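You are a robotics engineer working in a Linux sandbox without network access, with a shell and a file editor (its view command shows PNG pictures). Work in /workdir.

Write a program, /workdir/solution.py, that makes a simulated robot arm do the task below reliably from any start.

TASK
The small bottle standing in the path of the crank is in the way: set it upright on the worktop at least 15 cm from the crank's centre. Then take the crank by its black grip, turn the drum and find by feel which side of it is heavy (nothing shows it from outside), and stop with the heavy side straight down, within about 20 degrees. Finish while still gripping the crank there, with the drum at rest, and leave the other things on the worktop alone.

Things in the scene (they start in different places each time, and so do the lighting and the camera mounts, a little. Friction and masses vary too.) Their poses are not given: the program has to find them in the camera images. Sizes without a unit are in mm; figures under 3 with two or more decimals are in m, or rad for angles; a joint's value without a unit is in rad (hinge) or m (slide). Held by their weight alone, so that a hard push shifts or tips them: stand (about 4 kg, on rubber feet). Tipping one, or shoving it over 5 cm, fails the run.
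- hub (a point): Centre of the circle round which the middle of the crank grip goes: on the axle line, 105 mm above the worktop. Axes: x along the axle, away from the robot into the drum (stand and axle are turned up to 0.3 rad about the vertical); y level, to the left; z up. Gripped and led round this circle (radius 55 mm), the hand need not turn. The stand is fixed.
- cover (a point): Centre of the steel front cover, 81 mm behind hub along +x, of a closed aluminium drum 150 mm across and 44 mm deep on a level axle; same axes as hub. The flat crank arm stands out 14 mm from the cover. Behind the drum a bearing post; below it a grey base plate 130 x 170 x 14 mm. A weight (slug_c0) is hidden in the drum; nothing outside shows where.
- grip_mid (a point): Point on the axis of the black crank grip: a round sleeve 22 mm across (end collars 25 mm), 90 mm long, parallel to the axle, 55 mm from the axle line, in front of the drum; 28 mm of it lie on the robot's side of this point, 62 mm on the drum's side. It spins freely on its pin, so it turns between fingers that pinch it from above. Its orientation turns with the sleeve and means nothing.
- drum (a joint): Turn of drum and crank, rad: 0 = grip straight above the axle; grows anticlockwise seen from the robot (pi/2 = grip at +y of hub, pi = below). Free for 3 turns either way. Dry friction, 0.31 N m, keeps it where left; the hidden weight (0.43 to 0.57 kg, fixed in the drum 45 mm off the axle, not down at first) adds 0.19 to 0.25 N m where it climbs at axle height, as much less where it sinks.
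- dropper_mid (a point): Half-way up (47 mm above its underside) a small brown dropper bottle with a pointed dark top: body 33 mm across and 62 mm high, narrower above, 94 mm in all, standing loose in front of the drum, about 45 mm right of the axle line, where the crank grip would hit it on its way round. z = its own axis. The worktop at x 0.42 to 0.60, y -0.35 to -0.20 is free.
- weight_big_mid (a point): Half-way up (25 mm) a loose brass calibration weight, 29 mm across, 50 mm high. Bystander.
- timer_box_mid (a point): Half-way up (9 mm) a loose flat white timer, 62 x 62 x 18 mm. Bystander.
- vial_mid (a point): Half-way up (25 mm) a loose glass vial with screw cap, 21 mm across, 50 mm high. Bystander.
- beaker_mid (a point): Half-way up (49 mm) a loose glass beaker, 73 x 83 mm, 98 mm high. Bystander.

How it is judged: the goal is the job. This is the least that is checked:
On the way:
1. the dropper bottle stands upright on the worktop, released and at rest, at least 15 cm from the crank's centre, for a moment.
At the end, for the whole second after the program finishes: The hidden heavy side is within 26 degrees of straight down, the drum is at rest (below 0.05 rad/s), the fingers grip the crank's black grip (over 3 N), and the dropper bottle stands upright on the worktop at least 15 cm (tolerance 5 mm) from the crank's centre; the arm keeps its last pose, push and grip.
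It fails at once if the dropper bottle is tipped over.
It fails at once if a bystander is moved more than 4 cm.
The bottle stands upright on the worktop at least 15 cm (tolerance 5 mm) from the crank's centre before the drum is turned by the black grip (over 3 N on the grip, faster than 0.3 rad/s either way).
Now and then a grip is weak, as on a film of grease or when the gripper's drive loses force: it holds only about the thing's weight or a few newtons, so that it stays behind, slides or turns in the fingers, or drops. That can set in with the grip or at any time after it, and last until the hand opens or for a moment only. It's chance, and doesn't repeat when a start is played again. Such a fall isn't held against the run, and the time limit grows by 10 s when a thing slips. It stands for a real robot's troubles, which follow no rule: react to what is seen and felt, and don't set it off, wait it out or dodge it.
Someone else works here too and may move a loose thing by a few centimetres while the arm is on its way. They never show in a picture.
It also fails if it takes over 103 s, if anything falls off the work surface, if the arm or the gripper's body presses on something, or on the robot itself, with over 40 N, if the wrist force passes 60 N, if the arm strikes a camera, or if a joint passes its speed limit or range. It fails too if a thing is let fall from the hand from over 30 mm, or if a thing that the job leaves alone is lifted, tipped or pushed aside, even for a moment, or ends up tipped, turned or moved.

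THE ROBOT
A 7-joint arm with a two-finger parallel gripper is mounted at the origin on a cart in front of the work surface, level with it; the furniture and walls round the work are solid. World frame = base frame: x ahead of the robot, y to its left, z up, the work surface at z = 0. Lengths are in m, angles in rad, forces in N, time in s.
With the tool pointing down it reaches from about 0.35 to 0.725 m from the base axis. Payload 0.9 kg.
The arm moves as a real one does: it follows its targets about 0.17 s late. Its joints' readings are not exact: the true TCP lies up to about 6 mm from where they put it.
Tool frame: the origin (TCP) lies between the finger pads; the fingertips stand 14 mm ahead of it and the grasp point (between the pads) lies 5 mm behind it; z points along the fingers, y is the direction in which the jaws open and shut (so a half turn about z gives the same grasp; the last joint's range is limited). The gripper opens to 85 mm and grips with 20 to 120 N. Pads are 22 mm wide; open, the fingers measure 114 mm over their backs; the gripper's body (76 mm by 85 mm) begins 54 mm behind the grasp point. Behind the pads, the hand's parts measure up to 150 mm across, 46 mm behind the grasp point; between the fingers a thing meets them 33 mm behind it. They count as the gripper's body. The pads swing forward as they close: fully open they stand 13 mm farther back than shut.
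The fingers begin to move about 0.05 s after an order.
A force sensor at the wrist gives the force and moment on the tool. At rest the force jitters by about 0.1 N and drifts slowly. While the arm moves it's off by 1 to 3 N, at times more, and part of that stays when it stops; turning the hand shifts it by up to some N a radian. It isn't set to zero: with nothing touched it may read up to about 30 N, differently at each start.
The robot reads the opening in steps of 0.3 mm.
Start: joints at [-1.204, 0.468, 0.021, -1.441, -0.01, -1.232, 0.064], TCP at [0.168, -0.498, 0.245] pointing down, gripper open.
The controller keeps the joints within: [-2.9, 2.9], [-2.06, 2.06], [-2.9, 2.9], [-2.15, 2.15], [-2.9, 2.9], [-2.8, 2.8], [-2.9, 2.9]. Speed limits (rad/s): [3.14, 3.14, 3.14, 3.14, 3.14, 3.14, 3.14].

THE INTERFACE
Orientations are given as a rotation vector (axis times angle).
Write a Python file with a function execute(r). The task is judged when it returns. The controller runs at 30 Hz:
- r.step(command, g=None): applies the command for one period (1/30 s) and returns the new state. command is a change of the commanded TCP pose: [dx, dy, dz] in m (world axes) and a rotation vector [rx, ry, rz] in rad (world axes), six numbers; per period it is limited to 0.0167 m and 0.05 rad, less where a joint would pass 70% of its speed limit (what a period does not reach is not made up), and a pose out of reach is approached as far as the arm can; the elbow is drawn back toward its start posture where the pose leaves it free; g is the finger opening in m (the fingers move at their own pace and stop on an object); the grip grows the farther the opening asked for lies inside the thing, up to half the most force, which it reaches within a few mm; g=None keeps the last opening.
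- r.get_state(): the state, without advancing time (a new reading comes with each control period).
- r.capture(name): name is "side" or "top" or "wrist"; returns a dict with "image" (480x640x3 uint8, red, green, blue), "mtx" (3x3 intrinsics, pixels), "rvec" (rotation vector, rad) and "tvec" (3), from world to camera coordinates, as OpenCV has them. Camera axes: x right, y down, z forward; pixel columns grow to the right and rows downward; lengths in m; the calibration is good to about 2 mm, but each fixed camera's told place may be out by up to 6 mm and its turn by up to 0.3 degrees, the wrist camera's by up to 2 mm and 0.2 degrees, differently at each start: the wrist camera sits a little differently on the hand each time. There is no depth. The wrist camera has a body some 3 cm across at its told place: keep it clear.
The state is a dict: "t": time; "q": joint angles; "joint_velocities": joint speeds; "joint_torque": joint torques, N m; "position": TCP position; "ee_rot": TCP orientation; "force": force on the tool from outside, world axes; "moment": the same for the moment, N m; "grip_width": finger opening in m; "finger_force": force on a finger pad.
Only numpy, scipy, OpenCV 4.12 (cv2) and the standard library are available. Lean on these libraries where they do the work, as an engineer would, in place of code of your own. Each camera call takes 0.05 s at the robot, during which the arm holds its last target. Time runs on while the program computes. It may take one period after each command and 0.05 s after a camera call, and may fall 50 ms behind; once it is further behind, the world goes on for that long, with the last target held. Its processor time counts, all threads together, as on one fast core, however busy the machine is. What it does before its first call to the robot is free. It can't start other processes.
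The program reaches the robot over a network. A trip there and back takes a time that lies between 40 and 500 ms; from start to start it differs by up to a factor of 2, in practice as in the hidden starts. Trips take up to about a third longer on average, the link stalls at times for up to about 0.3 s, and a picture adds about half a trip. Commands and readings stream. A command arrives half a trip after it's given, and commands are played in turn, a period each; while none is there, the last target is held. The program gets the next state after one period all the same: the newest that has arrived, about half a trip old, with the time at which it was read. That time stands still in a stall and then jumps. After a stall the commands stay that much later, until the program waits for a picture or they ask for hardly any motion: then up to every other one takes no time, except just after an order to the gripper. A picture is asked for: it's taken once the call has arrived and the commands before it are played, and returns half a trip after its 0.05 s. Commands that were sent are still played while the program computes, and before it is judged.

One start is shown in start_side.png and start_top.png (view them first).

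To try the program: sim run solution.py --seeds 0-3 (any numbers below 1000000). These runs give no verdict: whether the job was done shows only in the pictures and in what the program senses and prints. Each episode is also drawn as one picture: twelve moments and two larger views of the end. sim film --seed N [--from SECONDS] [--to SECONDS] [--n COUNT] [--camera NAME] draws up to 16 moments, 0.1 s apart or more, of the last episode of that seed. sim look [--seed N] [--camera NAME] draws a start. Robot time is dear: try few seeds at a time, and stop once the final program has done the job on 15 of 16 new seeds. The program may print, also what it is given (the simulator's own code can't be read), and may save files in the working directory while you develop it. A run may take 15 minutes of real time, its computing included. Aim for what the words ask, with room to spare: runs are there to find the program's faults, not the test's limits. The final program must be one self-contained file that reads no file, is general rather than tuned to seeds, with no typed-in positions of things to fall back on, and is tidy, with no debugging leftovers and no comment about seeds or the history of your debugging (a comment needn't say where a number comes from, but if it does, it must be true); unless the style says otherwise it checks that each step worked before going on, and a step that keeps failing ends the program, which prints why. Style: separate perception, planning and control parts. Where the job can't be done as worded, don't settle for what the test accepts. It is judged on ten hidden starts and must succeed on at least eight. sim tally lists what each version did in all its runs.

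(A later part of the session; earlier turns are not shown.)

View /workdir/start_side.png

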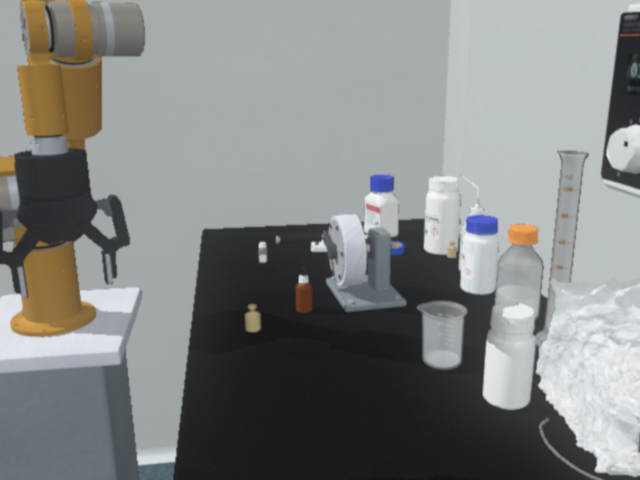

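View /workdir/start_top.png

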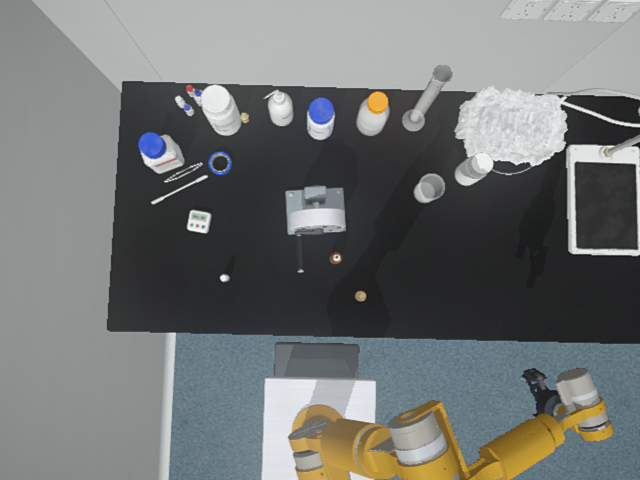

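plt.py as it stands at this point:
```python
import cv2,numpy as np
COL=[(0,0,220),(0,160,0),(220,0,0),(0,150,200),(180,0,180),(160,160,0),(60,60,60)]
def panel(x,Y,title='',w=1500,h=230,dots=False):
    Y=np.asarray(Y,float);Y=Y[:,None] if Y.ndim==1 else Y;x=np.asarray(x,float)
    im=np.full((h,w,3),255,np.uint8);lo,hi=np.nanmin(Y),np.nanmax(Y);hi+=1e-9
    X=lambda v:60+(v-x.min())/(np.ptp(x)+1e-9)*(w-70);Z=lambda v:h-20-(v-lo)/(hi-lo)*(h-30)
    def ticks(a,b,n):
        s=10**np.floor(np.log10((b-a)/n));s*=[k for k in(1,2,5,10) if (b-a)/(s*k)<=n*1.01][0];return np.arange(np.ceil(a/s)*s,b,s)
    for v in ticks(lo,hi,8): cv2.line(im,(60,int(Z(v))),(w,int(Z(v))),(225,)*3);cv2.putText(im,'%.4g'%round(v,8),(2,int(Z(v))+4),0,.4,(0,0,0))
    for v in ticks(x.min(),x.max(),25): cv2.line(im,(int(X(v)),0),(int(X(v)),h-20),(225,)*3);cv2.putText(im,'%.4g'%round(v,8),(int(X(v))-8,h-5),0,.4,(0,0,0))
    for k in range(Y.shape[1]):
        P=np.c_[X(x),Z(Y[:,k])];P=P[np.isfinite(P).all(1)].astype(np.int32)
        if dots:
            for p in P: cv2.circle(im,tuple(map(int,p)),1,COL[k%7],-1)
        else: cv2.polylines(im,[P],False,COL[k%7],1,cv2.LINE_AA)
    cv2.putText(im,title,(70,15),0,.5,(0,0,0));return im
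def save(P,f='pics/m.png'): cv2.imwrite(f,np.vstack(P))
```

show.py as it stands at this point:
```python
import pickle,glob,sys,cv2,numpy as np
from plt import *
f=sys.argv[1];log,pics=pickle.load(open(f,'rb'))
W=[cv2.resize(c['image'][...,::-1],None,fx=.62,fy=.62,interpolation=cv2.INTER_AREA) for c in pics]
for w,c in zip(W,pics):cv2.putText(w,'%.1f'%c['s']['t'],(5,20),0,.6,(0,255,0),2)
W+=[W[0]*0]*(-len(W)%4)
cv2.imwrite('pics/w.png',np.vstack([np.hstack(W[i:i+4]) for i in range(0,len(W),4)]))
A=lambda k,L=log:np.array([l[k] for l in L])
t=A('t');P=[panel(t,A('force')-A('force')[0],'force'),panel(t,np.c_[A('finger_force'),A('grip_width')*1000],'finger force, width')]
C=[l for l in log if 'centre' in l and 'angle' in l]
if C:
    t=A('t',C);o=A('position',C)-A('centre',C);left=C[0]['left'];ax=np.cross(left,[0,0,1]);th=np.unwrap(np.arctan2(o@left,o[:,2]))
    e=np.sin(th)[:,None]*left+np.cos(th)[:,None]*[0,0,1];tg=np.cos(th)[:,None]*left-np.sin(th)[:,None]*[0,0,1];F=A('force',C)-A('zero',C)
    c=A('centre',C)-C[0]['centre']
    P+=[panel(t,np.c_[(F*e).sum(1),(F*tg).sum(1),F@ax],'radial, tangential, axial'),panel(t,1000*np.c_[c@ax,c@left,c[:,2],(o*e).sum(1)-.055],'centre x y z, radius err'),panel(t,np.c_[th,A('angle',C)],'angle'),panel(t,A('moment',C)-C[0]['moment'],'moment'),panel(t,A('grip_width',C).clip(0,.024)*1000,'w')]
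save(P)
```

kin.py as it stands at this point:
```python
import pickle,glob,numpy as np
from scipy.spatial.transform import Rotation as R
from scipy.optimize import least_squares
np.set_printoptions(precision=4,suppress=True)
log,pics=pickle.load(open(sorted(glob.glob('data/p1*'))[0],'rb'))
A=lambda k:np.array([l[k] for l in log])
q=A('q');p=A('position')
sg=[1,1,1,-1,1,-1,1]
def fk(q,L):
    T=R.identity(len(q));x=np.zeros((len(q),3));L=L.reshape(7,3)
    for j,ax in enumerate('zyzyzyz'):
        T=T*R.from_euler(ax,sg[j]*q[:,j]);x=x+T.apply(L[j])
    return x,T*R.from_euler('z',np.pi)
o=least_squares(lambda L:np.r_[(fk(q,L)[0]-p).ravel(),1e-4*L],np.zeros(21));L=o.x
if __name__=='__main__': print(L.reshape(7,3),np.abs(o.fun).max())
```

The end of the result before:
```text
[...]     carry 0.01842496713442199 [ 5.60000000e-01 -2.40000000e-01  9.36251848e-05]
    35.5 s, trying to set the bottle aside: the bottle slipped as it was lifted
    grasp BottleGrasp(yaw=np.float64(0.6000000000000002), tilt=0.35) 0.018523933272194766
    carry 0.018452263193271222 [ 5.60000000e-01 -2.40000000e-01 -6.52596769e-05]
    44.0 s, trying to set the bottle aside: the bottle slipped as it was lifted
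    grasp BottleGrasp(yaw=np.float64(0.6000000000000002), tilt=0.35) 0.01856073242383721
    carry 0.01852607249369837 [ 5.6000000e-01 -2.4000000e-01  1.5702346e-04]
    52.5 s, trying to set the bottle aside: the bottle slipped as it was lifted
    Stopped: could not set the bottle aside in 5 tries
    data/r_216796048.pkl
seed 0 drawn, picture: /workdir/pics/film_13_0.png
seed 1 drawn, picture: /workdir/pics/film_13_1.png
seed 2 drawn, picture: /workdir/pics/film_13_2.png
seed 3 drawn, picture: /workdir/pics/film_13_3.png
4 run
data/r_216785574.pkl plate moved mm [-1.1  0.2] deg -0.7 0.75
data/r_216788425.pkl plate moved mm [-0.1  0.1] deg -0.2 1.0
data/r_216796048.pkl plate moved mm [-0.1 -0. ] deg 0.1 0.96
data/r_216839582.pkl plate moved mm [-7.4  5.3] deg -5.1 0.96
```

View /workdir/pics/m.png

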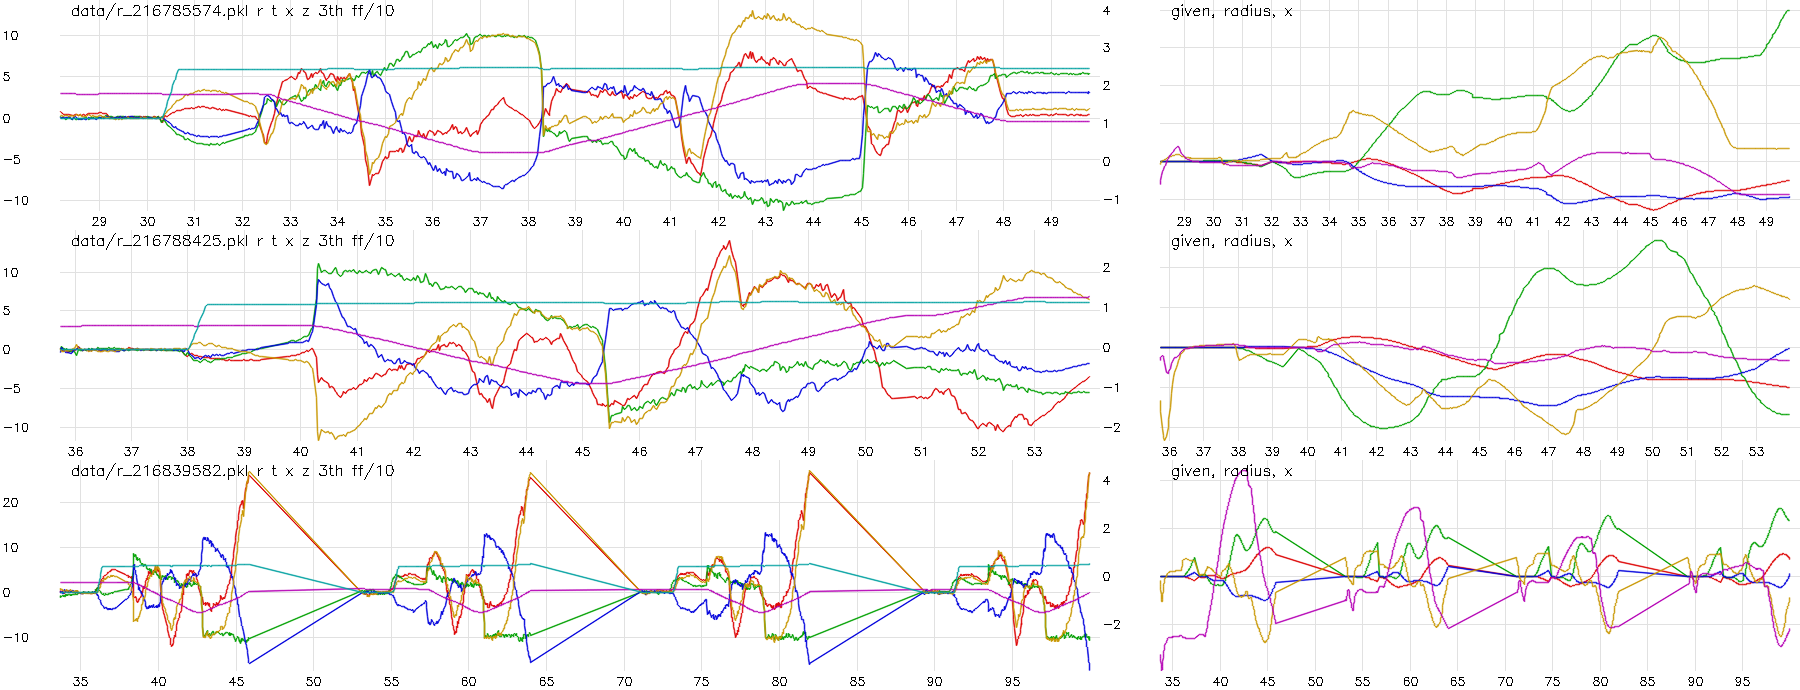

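```bash
cd /workdir; cat > an11.py <<'E'
import pickle,sys,numpy as np
from plt import *
P=[]
for f,a,b in (('data/r_216788425.pkl',8,24),('data/r_216839582.pkl',8,24),('data/r_216796048.pkl',6,30),('data/r_216839582.pkl',28,48)):
    log,pics=pickle.load(open(f,'rb'));A=lambda k:np.array([l[k] for l in log])
    t=A('t');k=(t>a)&(t<b);cmd=log[0]['position']+np.cumsum(A('c')[:,:3],0)
    P.append(np.hstack([panel(t[k],np.c_[A('force')-A('force')[k][0],A('finger_force')/3,A('grip_width')*300][k],f,w=900),panel(t[k],A('q')[k],'q',w=900)]))
    print(A('q')[k][:,3].min())
P.append(np.hstack([panel(t[k],((A('position')-cmd)*1000).clip(-20,20)[k],w=900),panel(t[k],A('q')[k][:,3],w=900)]))
save(P)
E
python3 an11.py; python3 show.py data/r_216796048.pkl; python3 an11.py
```

View /workdir/pics/m.png

View /workdir/pics/w.png

```text
-2.0824681651919987
-1.9921649951789977
-1.9894287220484534
-2.063222454683704
-2.0824681651919987
-1.9921649951789977
-1.9894287220484534
-2.063222454683704
```

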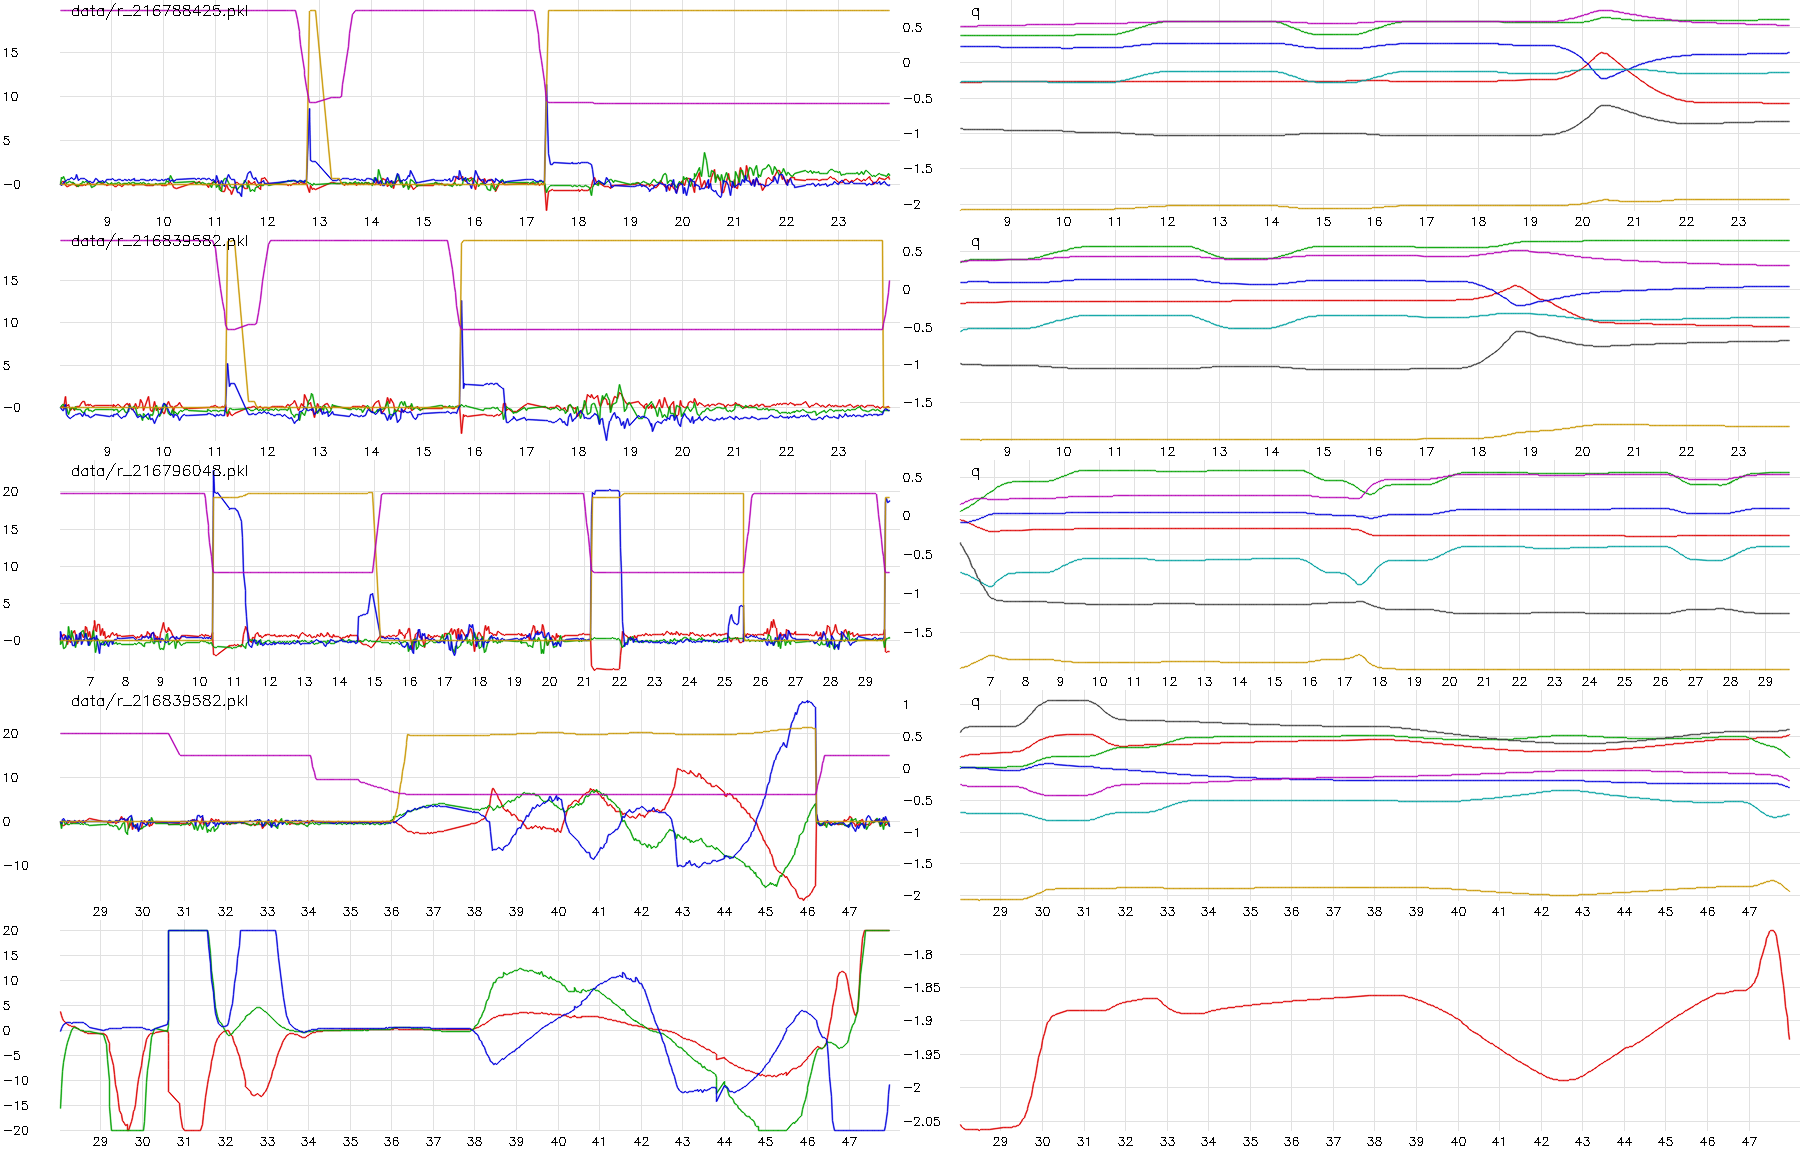

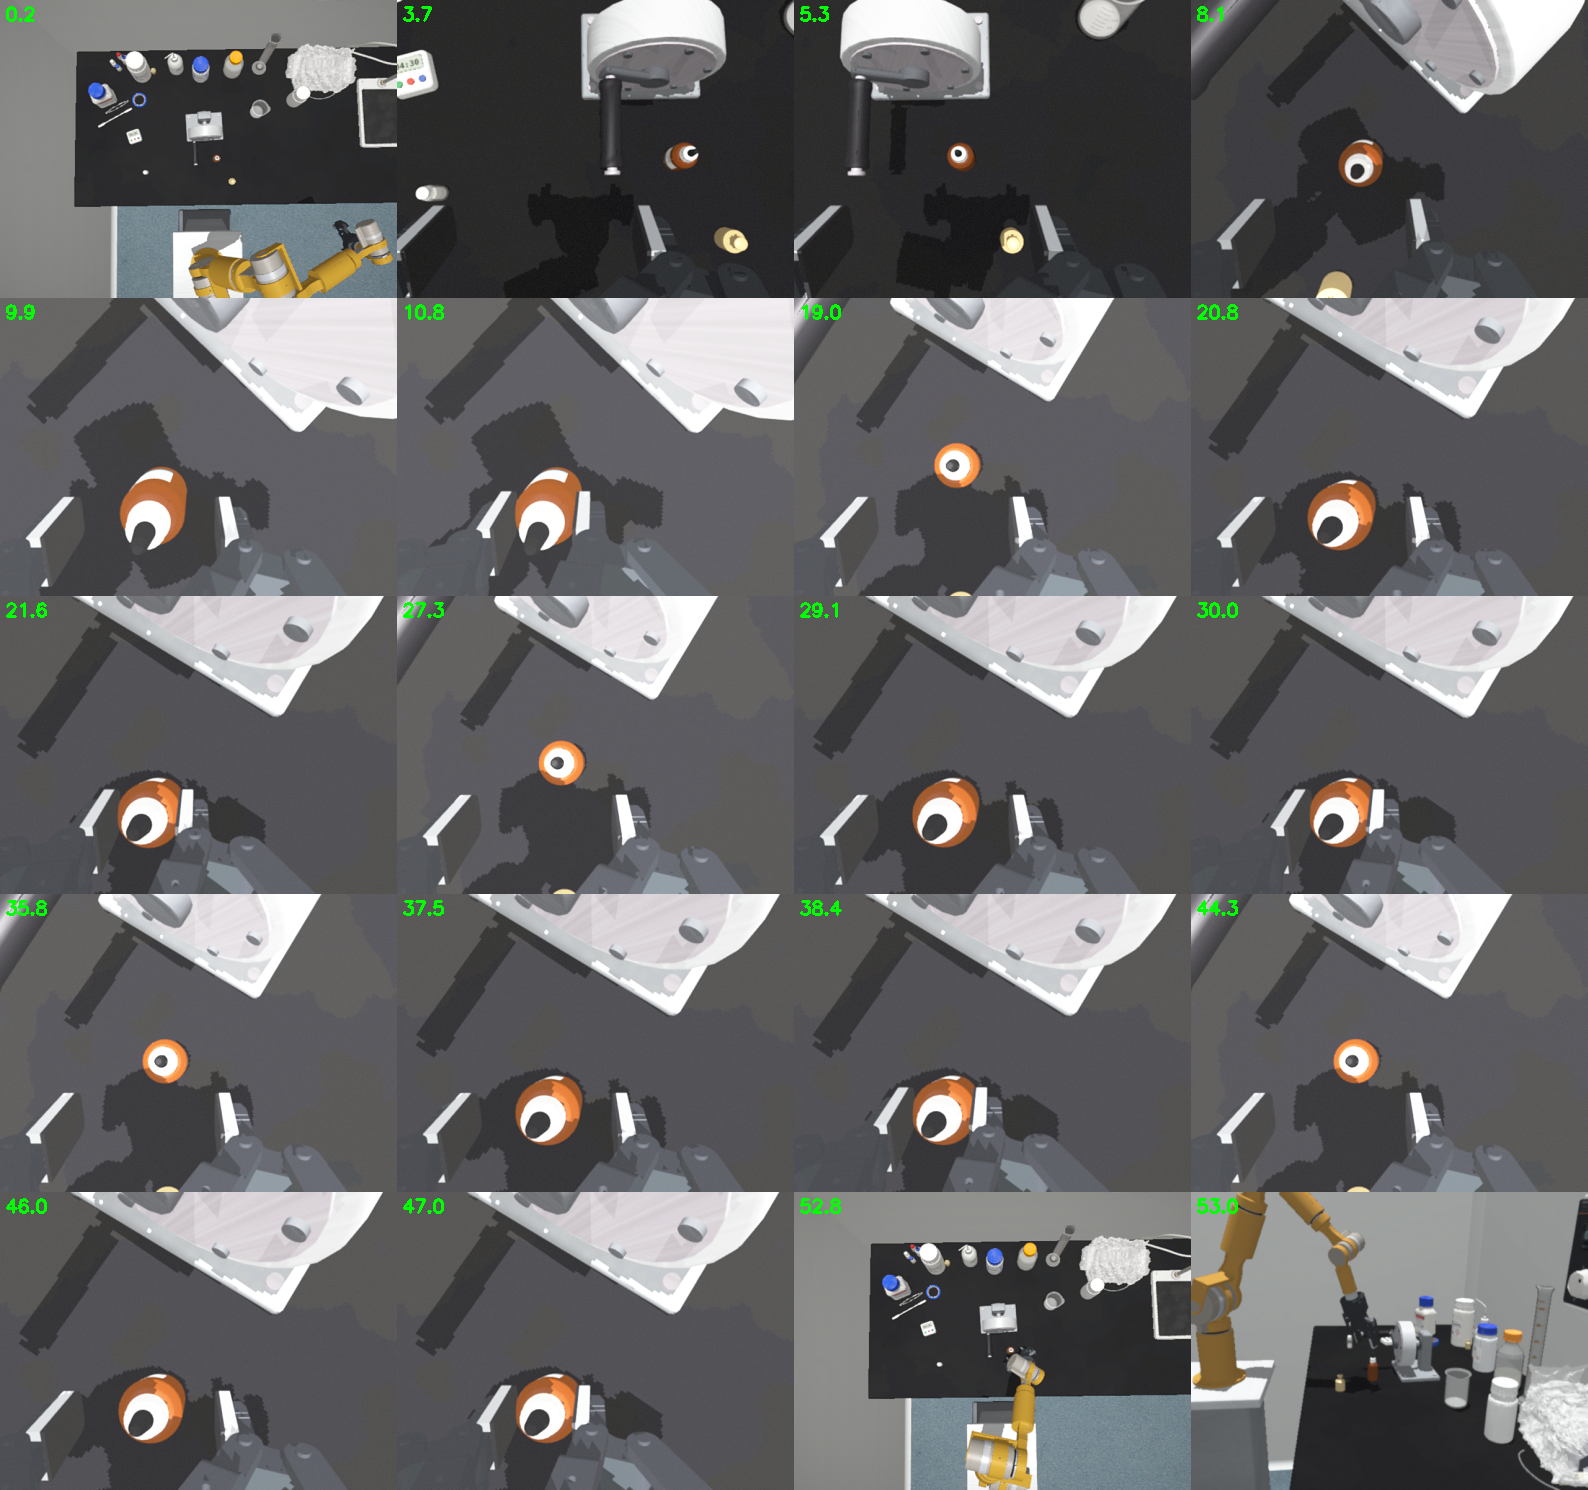

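```bash
cd /workdir; cat > an12.py <<'E'
import pickle,sys,numpy as np
from plt import *
from scipy.spatial.transform import Rotation as R
P=[]
for f,a,b in (('data/r_216839582.pkl',35,46.3),('data/r_216785574.pkl',31,50)):
    log,pics=pickle.load(open(f,'rb'));C=[l for l in log if 'angle' in l and a<l['t']<b];A=lambda k:np.array([l[k] for l in C])
    t=A('t');B=C[-1]['axes'];o=(A('position')-A('centre'))@B;F=(A('force')-A('zero'))@B;th=np.arctan2(o[:,1],o[:,2])
    rot=(R.from_rotvec(A('ee_rot'))*R.from_rotvec(C[0]['ee_rot']).inv()).as_rotvec()@B
    w=900
    P.append(np.vstack([panel(t,F,'F',w),panel(t,np.c_[(A('angle')-th)*55,th*5],'lag mm, th',w),panel(t,np.c_[o[:,0]*1e3,np.hypot(o[:,1],o[:,2])*1e3-55,A('given')*1e3],'x, r, given',w),panel(t,rot,'rot',w),panel(t,A('joint_torque')[:,:4]-C[0]['joint_torque'][:4],'tau1-4',w),panel(t,A('joint_torque')[:,4:],'tau5-7',w),panel(t,A('joint_velocities'),'qd',w)]))
cv2.imwrite('pics/m.png',np.hstack(P))
E
python3 an12.py
```

View /workdir/pics/m.png

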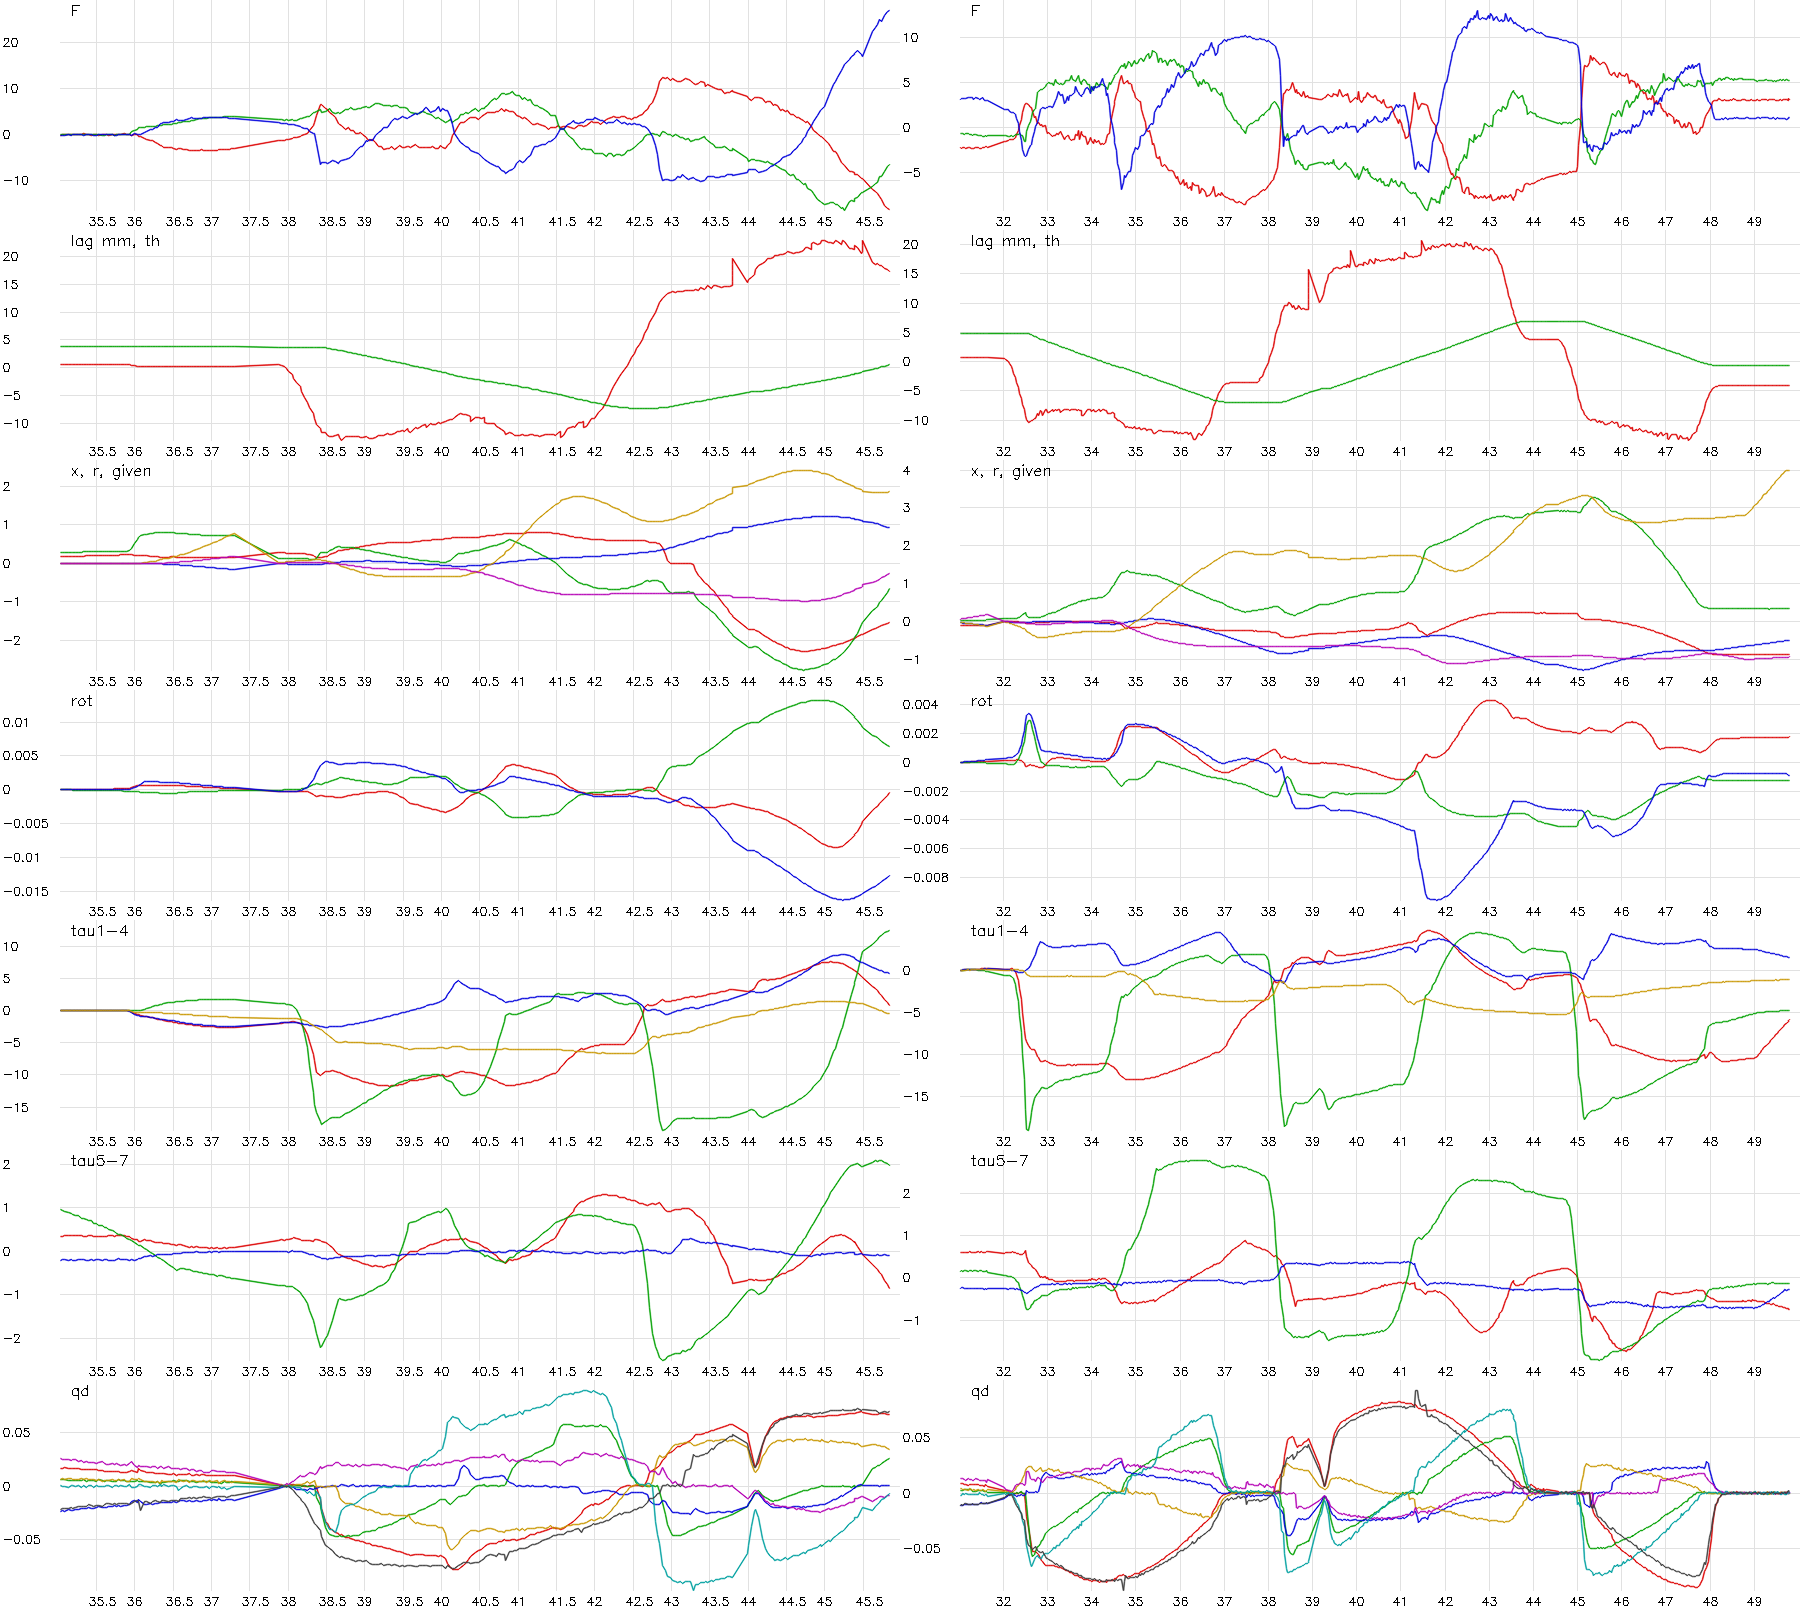

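```bash
cd /workdir; cat > an13.py <<'E'
import pickle,sys,glob,numpy as np
from plt import *
from scipy.spatial.transform import Rotation as R
from kin import L,sg
L=L.reshape(7,3)
def jac(q):
    T=R.identity(len(q));x=np.zeros((len(q),3));O=[];Z=[]
    for j,ax in enumerate('zyzyzyz'):
        O.append(x);Z.append(sg[j]*T.apply([0,0,1] if ax=='z' else [0,1,0]));T=T*R.from_euler(ax,sg[j]*q[:,j]);x=x+T.apply(L[j])
    return np.stack([np.c_[np.cross(z,x-o),z] for o,z in zip(O,Z)],-1)
X=[];Y=[]
for f in ('216425271','216427339','216432785','216785574','216788425','216839582'):
    log,pics=pickle.load(open('data/r_%s.pkl'%f,'rb'));C=[l for l in log if 'angle' in l]
    cut=np.flatnonzero(np.diff([l['t'] for l in C])>3);C=C[:cut[0]] if len(cut) else C
    A=lambda k:np.array([l[k] for l in C]);left=C[0]['left'];ax=np.cross(left,[0,0,1])
    F=A('force')-A('zero');z=R.from_rotvec(C[0]['ee_rot']).apply([0,0,1]);M=A('moment')-A('moment')[:15].mean(0)
    lev=np.sum((M@ax)*(np.cross(z,F)@ax))/np.sum((np.cross(z,F)@ax)**2);M=M-lev*np.cross(z,F)
    J=jac(A('q'));tau=np.einsum('nij,ni->nj',J,np.c_[F,M]);sgn=np.tanh(A('joint_velocities')/.005)
    g=A('given')@C[0]['axes'].T if 'given' in C[0] else 0*F
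    g=np.r_[g[:1].repeat(12,0),g[:-12]];o=A('position')-A('centre')-g;x=o@ax;p=o-x[:,None]*ax;r=np.linalg.norm(p,axis=1);e=p/r[:,None]
    rot=(R.from_rotvec(A('ee_rot'))*R.from_rotvec(C[10]['ee_rot']).inv()).as_rotvec()
    S=np.zeros((len(F),5,6));S[:,0,:3]=ax*1e3;S[:,1,:3]=e*1e3;S[:,2:,3:]=np.eye(3)*300
    SJ=S@J;k=np.abs(A('angle')-C[0]['angle'])>.01
    if f=='216425271':k&=A('t')<38
    X.append(np.concatenate([SJ*tau[:,None],SJ*sgn[:,None],SJ],-1)[k]);Y.append(np.c_[x*1e3,(r-.055)*1e3,rot*300][k]);print(f,lev)
X=np.vstack(X);Y=np.vstack(Y);c=np.linalg.lstsq(X.reshape(-1,21),Y.ravel(),rcond=None)[0]
np.set_printoptions(precision=5,suppress=True);print(c.reshape(3,7),1/c[:7])
i=np.arange(len(X));save([panel(i,np.c_[Y[:,j],(X@c)[:,j]]) for j in range(5)])
E
python3 an13.py
```

View /workdir/pics/m.png

```text
216425271 0.19063569572315142
216427339 0.1740251607196196
216432785 0.1735770663816282
216785574 0.1757172759819161
216788425 0.17386577951958157
216839582 0.17421589612812965
[[-0.00001 -0.00021  0.00047  0.00058  0.00068  0.0011   0.00612]
 [-0.00149 -0.00142 -0.00132 -0.00091 -0.00115  0.00023  0.00097]
 [-0.00147 -0.00196  0.00096 -0.00011 -0.00056 -0.00196  0.00082]] [-88432.80173  -4663.78336   2140.57064   1722.11218   1462.14616
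    909.53099    163.2879 ]
```

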